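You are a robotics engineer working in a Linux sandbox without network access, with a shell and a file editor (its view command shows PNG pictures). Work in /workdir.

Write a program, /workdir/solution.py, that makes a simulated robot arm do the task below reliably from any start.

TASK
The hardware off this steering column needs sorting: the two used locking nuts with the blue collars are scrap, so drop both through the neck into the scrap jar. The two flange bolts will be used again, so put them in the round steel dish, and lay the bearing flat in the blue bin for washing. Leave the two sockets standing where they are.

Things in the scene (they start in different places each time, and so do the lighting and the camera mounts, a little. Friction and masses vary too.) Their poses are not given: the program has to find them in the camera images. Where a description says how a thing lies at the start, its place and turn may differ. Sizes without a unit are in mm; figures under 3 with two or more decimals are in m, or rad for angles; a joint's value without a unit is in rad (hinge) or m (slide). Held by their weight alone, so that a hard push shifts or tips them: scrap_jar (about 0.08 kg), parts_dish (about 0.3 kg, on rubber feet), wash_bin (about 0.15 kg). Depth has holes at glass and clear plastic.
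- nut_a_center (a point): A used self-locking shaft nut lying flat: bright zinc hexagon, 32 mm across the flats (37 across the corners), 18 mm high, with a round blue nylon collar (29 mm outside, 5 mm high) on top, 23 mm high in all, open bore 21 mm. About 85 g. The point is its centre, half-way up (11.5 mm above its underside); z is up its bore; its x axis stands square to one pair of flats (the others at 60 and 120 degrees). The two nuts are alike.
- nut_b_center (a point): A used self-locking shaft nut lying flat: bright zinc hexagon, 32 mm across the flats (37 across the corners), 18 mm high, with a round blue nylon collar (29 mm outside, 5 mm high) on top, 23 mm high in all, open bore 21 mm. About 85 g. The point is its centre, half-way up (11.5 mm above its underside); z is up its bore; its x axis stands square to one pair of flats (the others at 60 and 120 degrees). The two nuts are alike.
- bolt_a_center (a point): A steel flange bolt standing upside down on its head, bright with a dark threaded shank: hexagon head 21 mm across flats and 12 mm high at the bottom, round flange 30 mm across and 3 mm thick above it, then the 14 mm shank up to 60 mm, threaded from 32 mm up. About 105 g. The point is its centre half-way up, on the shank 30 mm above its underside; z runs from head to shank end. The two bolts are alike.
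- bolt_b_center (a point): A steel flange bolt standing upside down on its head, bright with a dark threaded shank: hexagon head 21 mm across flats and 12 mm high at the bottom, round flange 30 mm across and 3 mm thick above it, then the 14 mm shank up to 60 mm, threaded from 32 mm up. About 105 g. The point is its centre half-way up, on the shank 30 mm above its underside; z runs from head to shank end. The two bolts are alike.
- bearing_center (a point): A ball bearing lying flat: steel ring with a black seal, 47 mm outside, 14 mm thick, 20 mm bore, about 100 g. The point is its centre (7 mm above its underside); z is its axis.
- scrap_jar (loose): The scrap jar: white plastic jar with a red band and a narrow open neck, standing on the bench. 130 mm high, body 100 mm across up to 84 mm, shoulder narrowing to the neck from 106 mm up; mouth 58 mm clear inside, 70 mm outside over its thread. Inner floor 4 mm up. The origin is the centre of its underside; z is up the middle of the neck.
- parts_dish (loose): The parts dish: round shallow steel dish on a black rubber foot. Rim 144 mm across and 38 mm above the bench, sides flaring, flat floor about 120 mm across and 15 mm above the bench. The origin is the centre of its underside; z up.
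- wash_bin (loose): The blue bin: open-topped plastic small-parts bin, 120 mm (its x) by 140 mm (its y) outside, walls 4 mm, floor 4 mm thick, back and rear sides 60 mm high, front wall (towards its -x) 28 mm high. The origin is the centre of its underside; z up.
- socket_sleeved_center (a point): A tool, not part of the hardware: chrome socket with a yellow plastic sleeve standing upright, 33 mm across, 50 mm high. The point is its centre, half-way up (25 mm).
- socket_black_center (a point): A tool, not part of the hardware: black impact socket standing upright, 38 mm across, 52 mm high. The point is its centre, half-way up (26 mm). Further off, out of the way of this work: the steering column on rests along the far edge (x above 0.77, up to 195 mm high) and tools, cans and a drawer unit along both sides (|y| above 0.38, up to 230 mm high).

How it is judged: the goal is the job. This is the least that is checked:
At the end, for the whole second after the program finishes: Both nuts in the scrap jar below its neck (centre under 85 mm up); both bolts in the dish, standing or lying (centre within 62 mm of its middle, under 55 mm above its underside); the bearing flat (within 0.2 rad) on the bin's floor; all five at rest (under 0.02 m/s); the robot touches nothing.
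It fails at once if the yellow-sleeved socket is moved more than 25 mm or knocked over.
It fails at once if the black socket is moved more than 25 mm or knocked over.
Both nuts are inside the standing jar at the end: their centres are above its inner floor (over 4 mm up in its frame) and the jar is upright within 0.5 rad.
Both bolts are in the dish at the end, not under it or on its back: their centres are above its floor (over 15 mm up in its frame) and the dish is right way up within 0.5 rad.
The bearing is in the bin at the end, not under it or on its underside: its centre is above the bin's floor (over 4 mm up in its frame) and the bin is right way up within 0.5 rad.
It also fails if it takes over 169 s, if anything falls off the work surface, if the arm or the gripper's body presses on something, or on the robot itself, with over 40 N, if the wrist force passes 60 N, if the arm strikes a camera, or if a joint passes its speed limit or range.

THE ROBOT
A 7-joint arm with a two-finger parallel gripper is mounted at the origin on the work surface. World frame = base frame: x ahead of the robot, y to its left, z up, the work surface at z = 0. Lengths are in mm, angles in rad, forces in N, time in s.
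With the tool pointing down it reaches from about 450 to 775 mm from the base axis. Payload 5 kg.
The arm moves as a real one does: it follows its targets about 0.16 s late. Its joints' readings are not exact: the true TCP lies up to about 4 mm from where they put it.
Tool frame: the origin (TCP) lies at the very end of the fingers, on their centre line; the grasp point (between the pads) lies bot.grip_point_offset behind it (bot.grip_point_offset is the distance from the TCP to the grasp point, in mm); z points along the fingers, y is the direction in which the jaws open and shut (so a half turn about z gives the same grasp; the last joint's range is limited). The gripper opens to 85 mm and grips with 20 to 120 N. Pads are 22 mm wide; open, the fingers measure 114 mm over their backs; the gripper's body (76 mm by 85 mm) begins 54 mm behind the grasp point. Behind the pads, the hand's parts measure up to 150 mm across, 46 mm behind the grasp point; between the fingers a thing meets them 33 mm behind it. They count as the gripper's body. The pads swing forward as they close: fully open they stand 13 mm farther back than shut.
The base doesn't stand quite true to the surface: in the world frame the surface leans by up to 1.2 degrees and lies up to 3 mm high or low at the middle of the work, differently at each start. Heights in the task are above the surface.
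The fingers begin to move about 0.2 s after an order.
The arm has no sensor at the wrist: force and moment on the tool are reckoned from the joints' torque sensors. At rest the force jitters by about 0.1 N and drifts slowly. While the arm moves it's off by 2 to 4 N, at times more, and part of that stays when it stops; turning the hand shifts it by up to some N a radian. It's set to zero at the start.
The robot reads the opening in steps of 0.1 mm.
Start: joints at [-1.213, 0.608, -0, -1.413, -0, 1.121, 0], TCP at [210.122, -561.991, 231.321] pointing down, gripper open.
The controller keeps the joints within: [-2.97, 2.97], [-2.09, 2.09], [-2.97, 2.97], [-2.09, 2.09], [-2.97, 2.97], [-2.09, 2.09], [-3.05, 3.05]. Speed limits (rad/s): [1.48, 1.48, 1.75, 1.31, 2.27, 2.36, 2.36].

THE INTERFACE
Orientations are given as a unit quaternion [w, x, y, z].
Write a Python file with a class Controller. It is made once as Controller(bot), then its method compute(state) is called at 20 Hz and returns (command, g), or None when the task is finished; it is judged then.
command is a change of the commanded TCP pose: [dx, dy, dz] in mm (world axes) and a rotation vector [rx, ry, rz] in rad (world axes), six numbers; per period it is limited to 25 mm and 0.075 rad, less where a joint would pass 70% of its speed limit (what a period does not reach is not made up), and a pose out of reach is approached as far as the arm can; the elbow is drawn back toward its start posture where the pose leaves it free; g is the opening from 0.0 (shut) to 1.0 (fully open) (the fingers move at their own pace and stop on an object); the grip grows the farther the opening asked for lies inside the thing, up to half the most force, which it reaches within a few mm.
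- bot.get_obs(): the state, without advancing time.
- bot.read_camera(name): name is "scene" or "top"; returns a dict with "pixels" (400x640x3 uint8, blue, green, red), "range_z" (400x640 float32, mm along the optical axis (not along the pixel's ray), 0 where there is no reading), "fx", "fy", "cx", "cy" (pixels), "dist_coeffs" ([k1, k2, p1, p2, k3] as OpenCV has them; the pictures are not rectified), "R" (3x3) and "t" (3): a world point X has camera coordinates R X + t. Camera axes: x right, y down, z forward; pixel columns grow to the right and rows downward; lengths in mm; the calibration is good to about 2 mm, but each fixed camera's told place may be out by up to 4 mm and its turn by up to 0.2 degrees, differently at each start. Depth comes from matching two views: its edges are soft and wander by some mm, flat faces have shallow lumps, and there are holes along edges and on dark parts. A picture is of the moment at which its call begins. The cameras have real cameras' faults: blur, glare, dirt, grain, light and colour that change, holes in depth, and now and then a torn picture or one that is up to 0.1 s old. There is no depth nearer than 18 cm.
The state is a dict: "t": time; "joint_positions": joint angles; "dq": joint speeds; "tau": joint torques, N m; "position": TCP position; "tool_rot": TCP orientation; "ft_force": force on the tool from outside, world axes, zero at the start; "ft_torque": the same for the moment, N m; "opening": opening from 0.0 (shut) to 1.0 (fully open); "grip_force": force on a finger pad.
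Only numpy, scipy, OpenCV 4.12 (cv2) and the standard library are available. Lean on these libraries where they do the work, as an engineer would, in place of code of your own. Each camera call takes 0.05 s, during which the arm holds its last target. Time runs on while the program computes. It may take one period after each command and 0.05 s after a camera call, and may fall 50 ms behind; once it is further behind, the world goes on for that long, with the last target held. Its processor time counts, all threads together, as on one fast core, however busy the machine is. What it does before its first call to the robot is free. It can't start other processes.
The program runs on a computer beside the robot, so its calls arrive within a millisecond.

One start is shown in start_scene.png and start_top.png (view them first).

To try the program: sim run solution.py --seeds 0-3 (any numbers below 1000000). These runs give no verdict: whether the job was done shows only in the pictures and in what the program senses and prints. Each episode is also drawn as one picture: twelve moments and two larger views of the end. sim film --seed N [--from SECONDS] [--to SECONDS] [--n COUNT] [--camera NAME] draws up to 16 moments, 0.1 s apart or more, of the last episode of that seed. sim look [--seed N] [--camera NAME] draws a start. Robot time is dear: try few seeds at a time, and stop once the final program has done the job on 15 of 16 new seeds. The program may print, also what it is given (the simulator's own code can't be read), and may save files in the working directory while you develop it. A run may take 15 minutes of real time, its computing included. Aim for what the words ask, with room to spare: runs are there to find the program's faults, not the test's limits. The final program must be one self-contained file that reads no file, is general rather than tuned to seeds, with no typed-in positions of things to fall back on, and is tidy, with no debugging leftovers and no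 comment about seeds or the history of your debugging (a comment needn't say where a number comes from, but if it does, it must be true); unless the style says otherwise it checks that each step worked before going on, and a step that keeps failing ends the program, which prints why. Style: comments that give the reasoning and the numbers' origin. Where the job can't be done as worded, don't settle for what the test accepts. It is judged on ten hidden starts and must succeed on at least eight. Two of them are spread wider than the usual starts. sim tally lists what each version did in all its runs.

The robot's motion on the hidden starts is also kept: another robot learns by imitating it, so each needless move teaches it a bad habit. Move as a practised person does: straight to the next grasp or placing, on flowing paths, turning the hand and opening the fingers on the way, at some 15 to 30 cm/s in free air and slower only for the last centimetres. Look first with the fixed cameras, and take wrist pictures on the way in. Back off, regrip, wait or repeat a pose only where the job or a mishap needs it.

View /workdir/start_scene.png

View /workdir/start_top.png

```bash
cd /workdir; ls -la; sim --help; sim run --help; nproc; python3 -c "import cv2,scipy,numpy;print(cv2.__version__,scipy.__version__,numpy.__version__)"; python3 -c "import matplotlib"
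```

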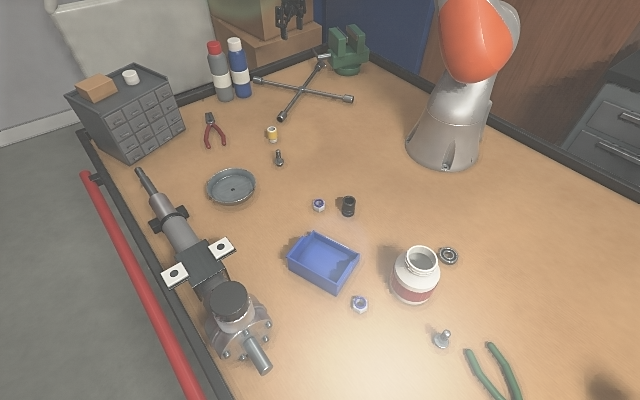

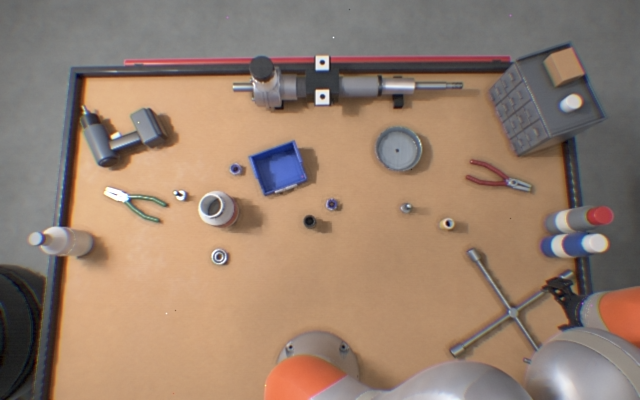

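```text
total 608
drwxr-xr-x  3 agent agent   4096 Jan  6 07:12 .
drwxr-xr-x 23 root  root    4096 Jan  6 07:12 ..
drwxr-xr-x  2 agent agent   4096 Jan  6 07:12 pics
-rw-r--r--  1 agent agent 319049 Jan  1  1970 start_scene.png
-rw-r--r--  1 agent agent 286830 Jan  1  1970 start_top.png
usage: sim [-h] {run,look,film,tally} ...

positional arguments:
  {run,look,film,tally}

options:
  -h, --help            show this help message and exit
usage: sim run [-h] [--seeds SEEDS] [--film] program

positional arguments:
  program

options:
  -h, --help     show this help message and exit
  --seeds SEEDS
  --film
4
4.12.0 1.16.1 2.3.5
Traceback (most recent call last):
  File "<string>", line 1, in <module>
    import matplotlib
ModuleNotFoundError: No module named 'matplotlib'
```

```bash
cd /workdir; mkdir -p data; cat > cap.py <<'E'
import numpy as np, pickle, os, time
class Controller:
    def __init__(s,bot):
        s.bot=bot
    def compute(s,st):
        d={'st':st,'off':s.bot.grip_point_offset}
        for n in ('top','scene'):
            d[n]=[]
        for i in range(4):
            for n in ('top','scene'):
                d[n].append(s.bot.read_camera(n))
        k=int(abs(d['top'][0]['t'][0])*1e4)
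        fn='data/c_%d.pkl'%k
        pickle.dump(d,open(fn,'wb'))
        print(fn,st,d['off'],[a for a in dir(s.bot) if a[0]!='_'])
        for n in ('top','scene'): print({k:v for k,v in d[n][0].items() if k not in('pixels','range_z')})
        return None
E
time sim run cap.py --seeds 0-1; sim look --help; sim film --help; ls pics data
```

```text
seed 0: ran (1.75 s, 0.05 s of it while the program computed)
  peaks (forces smoothed over 0.04 s; joint_speed as a share of its limit): {'wrist_N': 0.05, 'joint_speed': 0.0}
  printed:
    data/c_120366.pkl {'t': 0.0, 'joint_positions': array([-1.21300876e+00,  6.07795281e-01,  1.67790306e-05, -1.41319629e+00,
            2.01733501e-08,  1.12057747e+00,  1.65679730e-05]), 'dq': array([-0.00090962, -0.00032484, -0.00088898, -0.00015753,  0.00021813,
            0.00079166,  0.00034005]), 'tau': array([-1.87836020e-01, -5.78208585e+01, -6.23253750e-01,  2.39963275e+01,
           -6.55937938e-01, -2.43219339e-02,  3.59529282e-03]), 'position': array([ 210.1294041 , -561.99793316,  231.32526102]), 'tool_rot': array([ 2.78505757e-06,  8.21644734e-01, -5.69999940e-01,  1.24359893e-05]), 'ft_force': array([0., 0., 0.]), 'ft_torque': array([-0.00234119, -0.00151437, -0.00352152]), 'grip_force': 0.0, 'opening': 1.0005386416861828} 18.700000000000003 ['PlanningError', 'get_obs', 'grip_point_offset', 'read_camera']
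    {'fx': 390.05, 'fy': 389.66, 'cx': 321.43, 'cy': 200.47, 'dist_coeffs': array([-5.334e-02,  6.130e-02,  9.000e-05,  2.300e-04, -2.032e-02]), 'R': array([[-0.02459798, -0.9996113 , -0.01312239],
           [-0.97917216,  0.0267371 , -0.20126354],
           [ 0.20153616,  0.0078984 , -0.97944923]]), 't': array([ -12.03668794,  513.8707897 , 1097.27992642])}
    {'fx': 341.5, 'fy': 341.5, 'cx': 317.25, 'cy': 204.75, 'dist_coeffs': array([0.05, 0.  , 0.  , 0.  , 0.  ]), 'R': array([[-0.78930907,  0.61384305,  0.01370747],
           [ 0.48424109,  0.63607602, -0.6007644 ],
           [-0.37749405, -0.46755107, -0.7993086 ]]), 't': array([ 400.14102723, -209.64890707, 1177.43410489])}
seed 1: ran (1.88 s, 0.18 s of it while the program computed)
  peaks (forces smoothed over 0.04 s; joint_speed as a share of its limit): {'wrist_N': 0.02, 'joint_speed': 0.0}
  printed:
    data/c_90950.pkl {'t': 0.0, 'joint_positions': array([-1.21299812e+00,  6.07805011e-01,  1.97388000e-06, -1.41320684e+00,
            2.97642274e-06,  1.12060545e+00, -4.40211672e-06]), 'dq': array([-8.16183795e-04, -7.62236463e-05,  1.19255245e-03,  5.79410670e-04,
            6.30968216e-04,  3.78305970e-04,  5.15717398e-04]), 'tau': array([ 9.45689659e-01, -5.80135879e+01, -8.42148757e-02,  2.39152049e+01,
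           -6.02179897e-01, -6.43290716e-03,  3.62601710e-03]), 'position': array([ 210.12315828, -561.98465522,  231.3156244 ]), 'tool_rot': array([-8.58915181e-06,  8.21649912e-01, -5.69992475e-01, -9.04169246e-06]), 'ft_force': array([0., 0., 0.]), 'ft_torque': array([ 0.00347507, -0.00795081,  0.00235233]), 'grip_force': 0.0, 'opening': 1.0005386416861828} 18.700000000000003 ['PlanningError', 'get_obs', 'grip_point_offset', 'read_camera']
    {'fx': 390.05, 'fy': 389.66, 'cx': 321.43, 'cy': 200.47, 'dist_coeffs': array([-5.334e-02,  6.130e-02,  9.000e-05,  2.300e-04, -2.032e-02]), 'R': array([[-0.04078868, -0.99914776, -0.00632828],
           [-0.98028819,  0.04124256, -0.1932204 ],
           [ 0.19331673, -0.00167767, -0.98113497]]), 't': array([   9.09509643,  513.15144216, 1123.73010441])}
    {'fx': 341.5, 'fy': 341.5, 'cx': 317.25, 'cy': 204.75, 'dist_coeffs': array([0.05, 0.  , 0.  , 0.  , 0.  ]), 'R': array([[-0.76439793,  0.64452211,  0.01694274],
           [ 0.49886939,  0.60789354, -0.61773358],
           [-0.40844233, -0.46374206, -0.78620492]]), 't': array([ 382.21373237, -227.20259421, 1152.13026338])}
2 run
usage: sim look [-h] [--seed SEED] [--camera CAMERA]

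options:
  -h, --help       show this help message and exit
  --seed SEED
  --camera CAMERA
usage: sim film [-h] [--seed SEED] [--from START] [--to STOP] [--n N]
                [--camera CAMERA]

options:
  -h, --help       show this help message and exit
  --seed SEED
  --from START
  --to STOP
  --n N
  --camera CAMERA
data:
c_120366.pkl
c_90950.pkl

pics:

real	0m35.939s
user	0m0.025s
sys	0m0.025s
```

```bash
cd /workdir; mv data/c_120366.pkl data/s0.pkl; mv data/c_90950.pkl data/s1.pkl; sed -i '/for n in (.top.,.scene.): print/d; s/print(fn,st.*/print(fn)/' cap.py; sim run cap.py --seeds 2-11 > cap.log; cat cap.log | head -8; python3 - <<'E'
import re,os
t=open('/workdir/cap.log').read()
for s,f in re.findall(r'seed (\d+):.*?(data/c_\d+.pkl)',t,re.S): os.rename(f,'data/s%s.pkl'%s)
import pickle,cv2,numpy as np
ims=[pickle.load(open('data/s%d.pkl'%i,'rb'))['top'][0]['pixels'][40:340,100:540] for i in range(12)]
cv2.imwrite('m.png',np.vstack([np.hstack(ims[i*4:i*4+4]) for i in range(3)]))
ims=[pickle.load(open('data/s%d.pkl'%i,'rb'))['scene'][0]['pixels'][80:400,120:560] for i in range(12)]
cv2.imwrite('m2.png',np.vstack([np.hstack(ims[i*4:i*4+4]) for i in range(3)]))
E
```

View /workdir/m.png

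View /workdir/m2.png

```text
seed 2: ran (1.89 s, 0.19 s of it while the program computed)
  peaks (forces smoothed over 0.04 s; joint_speed as a share of its limit): {'wrist_N': 0.03, 'joint_speed': 0.0}
  printed:
    data/c_324969.pkl
seed 3: ran (1.81 s, 0.11 s of it while the program computed)
  peaks (forces smoothed over 0.04 s; joint_speed as a share of its limit): {'wrist_N': 0.03, 'joint_speed': 0.0}
  printed:
    data/c_86344.pkl
```

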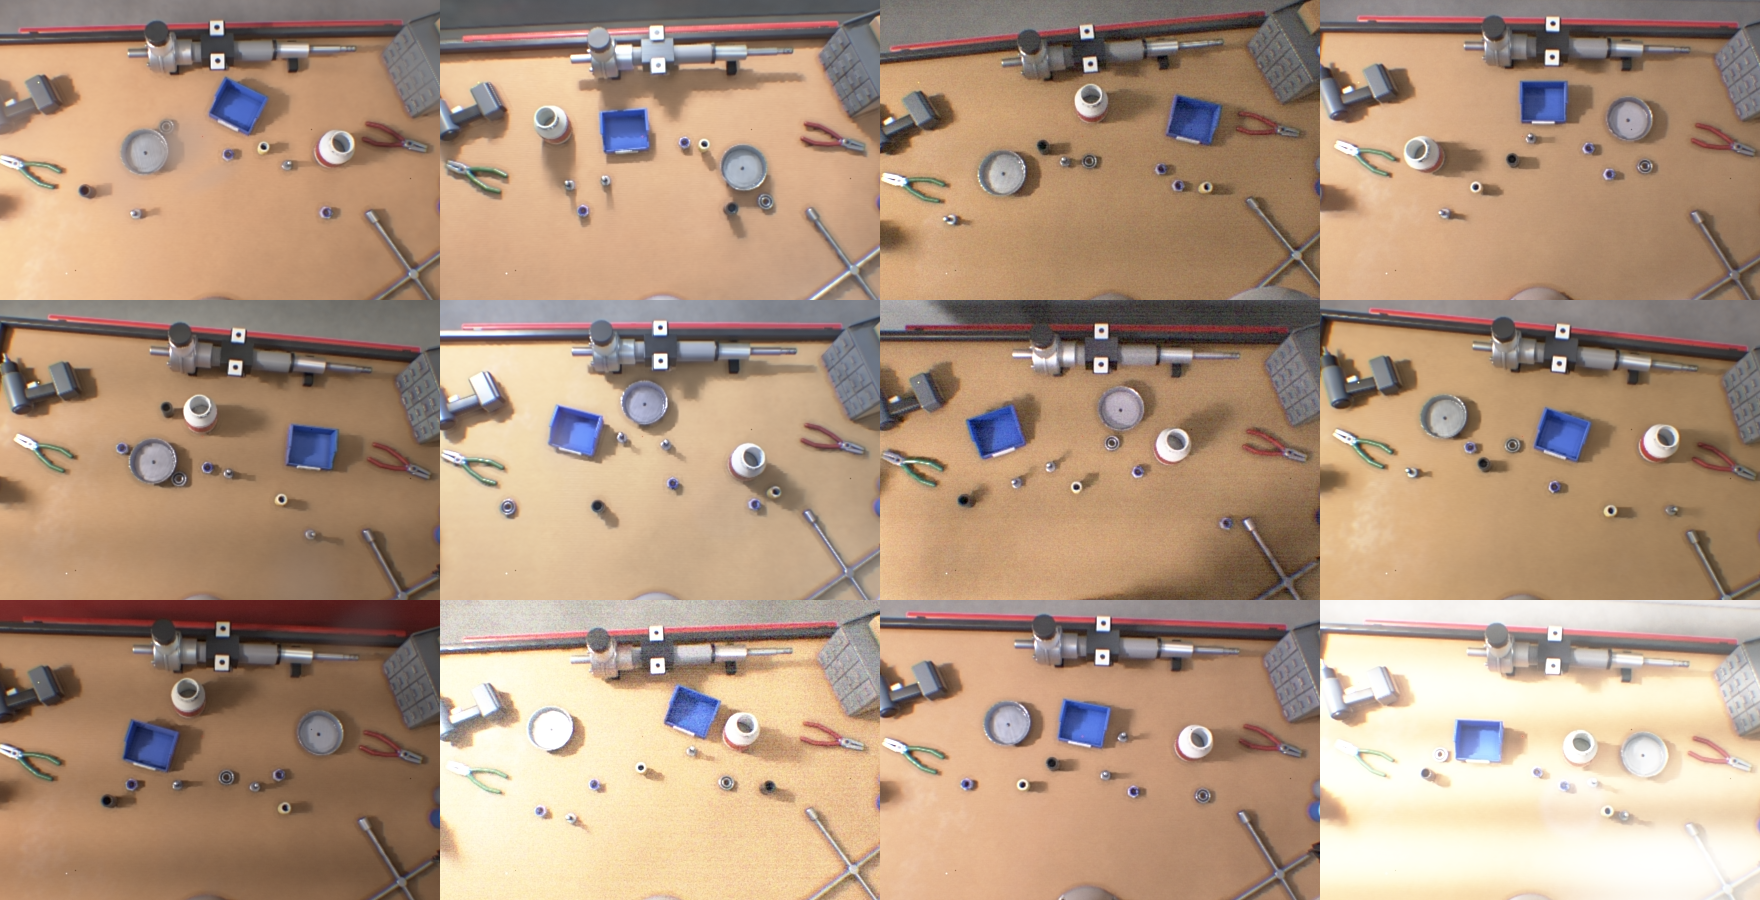

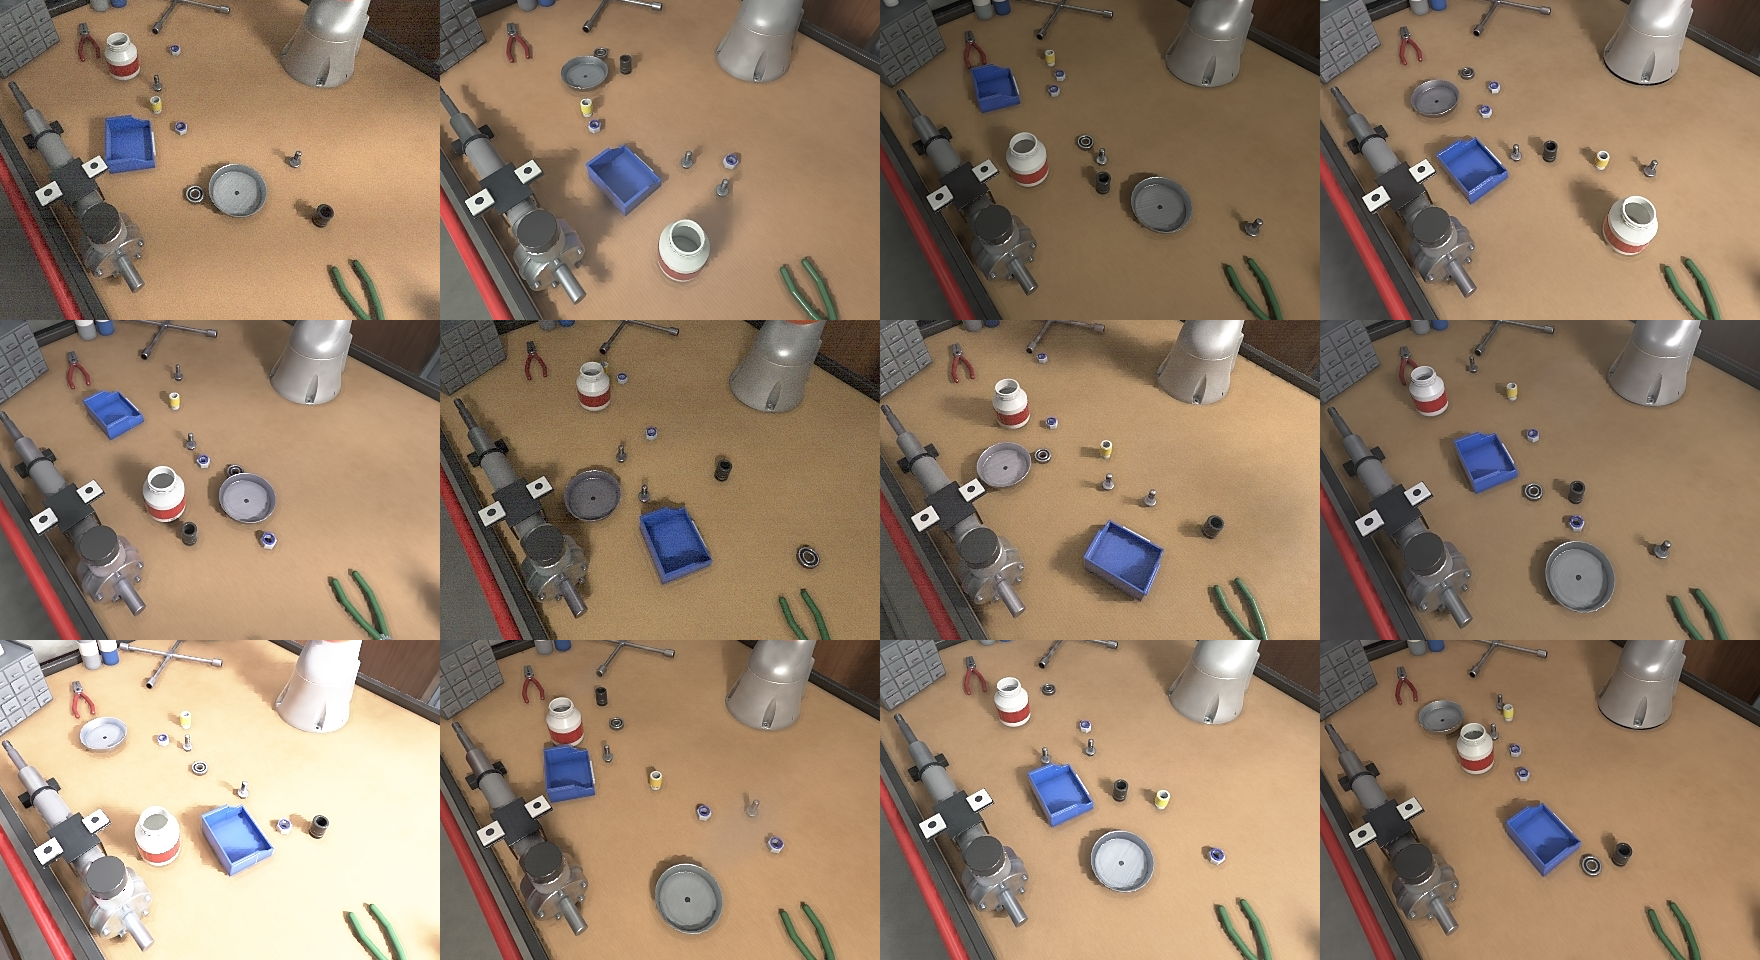

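```bash
cd /workdir; cat > ex.py <<'E'
import pickle,cv2,numpy as np,sys
def load(i): return pickle.load(open('data/s%d.pkl'%i,'rb'))
def cloud(c,z):
    K=np.array([[c['fx'],0,c['cx']],[0,c['fy'],c['cy']],[0,0,1]])
    u,v=np.meshgrid(np.arange(640.),np.arange(400.))
    n=cv2.undistortPoints(np.stack([u,v],-1).reshape(-1,1,2),K,c['dist_coeffs']).reshape(400,640,2)
    P=np.dstack([n*z[...,None],z])
    return (P-c['t'])@c['R']
def hm(fr):
    Z=np.array([f['range_z'] for f in fr]); m=Z>0
    z=(Z.sum(0)/np.maximum(m.sum(0),1))
    P=cloud(fr[0],z); ok=z>0
    s=ok&(P[...,0]>250)&(P[...,0]<760)&(abs(P[...,1])<400)&(abs(P[...,2])<25)
    Q=P[s]; A=np.c_[Q[:,:2]-[550,0],np.ones(len(Q))]; w=np.ones(len(Q),bool)
    for th in (8,5,4,3):
        p=np.linalg.lstsq(A[w],Q[w,2],rcond=None)[0]; r=Q[:,2]-A@p; w=abs(r)<th
    H=P[...,2]-(P[...,:2]-[550,0])@p[:2]-p[2]
    return P,H,ok,p,r[w].std()
if __name__=='__main__':
  for i in range(12):
    d=load(i)
    for n in('top','scene'):
        P,H,ok,p,sd=hm(d[n]); print(i,n,np.round(p*[1000,1000,1],1),round(sd,2), np.round(-d[n][0]['R'].T@d[n][0]['t']), np.median(abs(d[n][0]['range_z']-d[n][1]['range_z'])))
  rows=[]
  for i in map(int,sys.argv[1:]):
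    d=load(i)
    for n,sl in(('top',np.s_[110:290,150:500]),('scene',np.s_[140:320,170:520])):
        P,H,ok,p,sd=hm(d[n])
        im=cv2.applyColorMap(np.clip((H+8)*255/70,0,255).astype(np.uint8),cv2.COLORMAP_TURBO); im[~ok]=0
        c=np.mean([f['pixels'] for f in d[n]],0).astype(np.uint8)
        rows.append(cv2.resize(np.hstack([c[sl],im[sl]]),None,fx=2.6,fy=2.6,interpolation=cv2.INTER_NEAREST))
  cv2.imwrite('m.png',np.vstack(rows))
E
python3 ex.py 4 11
```

View /workdir/m.png

```text
0 top [ 0.4 12.1  4.9] 1.41 [ 282.  -34. 1178.] 3.3826904
0 scene [-3.5 13.4  5.3] 0.97 [862. 438. 810.] 2.2022705
1 top [-17.6   2.7  -3.9] 1.43 [ 286.  -10. 1202.] 3.446289
1 scene [-15.7   0.9  -4.8] 0.93 [876. 426. 759.] 2.0732727
2 top [ 6.3 13.2  6.9] 1.43 [ 272.  -10. 1200.] 3.4836426
2 scene [ 3.3 17.2 -4.3] 0.98 [879. 441. 797.] 2.276764
3 top [20.2  3.3  0.5] 1.45 [ 265.  -17. 1196.] 3.4596558
3 scene [21.4  4.4 -1.2] 0.98 [864. 431. 798.] 2.2188416
4 top [-12.8  -4.6   0.6] 1.45 [ 281.  -20. 1208.] 3.736206
4 scene [-13.7  -2.4   4.4] 0.97 [887. 464. 786.] 2.1816406
5 top [-0.6 17.9 -4.8] 1.44 [ 276.  -19. 1189.] 3.4744873
5 scene [-2.1 16.3 -0.4] 0.99 [867. 420. 795.] 2.210022
6 top [-13.2   1.    1.5] 1.44 [ 320.  -30. 1196.] 3.3493652
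6 scene [-13.2   3.9   2.4] 1.0 [874. 437. 794.] 2.111023
7 top [11.9 15.4  3. ] 1.43 [ 253.  -39. 1180.] 3.539795
7 scene [ 7.2 16.6  2.4] 0.96 [849. 416. 776.] 2.1028442
8 top [-7.2 -1.1  1.5] 1.45 [3.060e+02 1.000e+00 1.193e+03] 3.2564697
8 scene [-5.6 -4.2 -2.1] 0.94 [899. 447. 760.] 2.1555176
9 top [-12.9  -7.1  -0.3] 1.44 [ 291.   -4. 1204.] 3.6640015
9 scene [-12.2  -4.4  -2.1] 0.98 [881. 459. 767.] 2.1860962
10 top [-13.8  10.1   2.9] 1.44 [ 318.  -29. 1212.] 3.5230713
10 scene [-11.    8.3  -1.5] 0.96 [875. 444. 787.] 2.1739502
11 top [ 5.1 -7.1 -2.2] 1.46 [ 264.  -11. 1203.] 4.185608
11 scene [ 5.8 -6.5 -1.9] 0.98 [851. 468. 785.] 2.1939087
```

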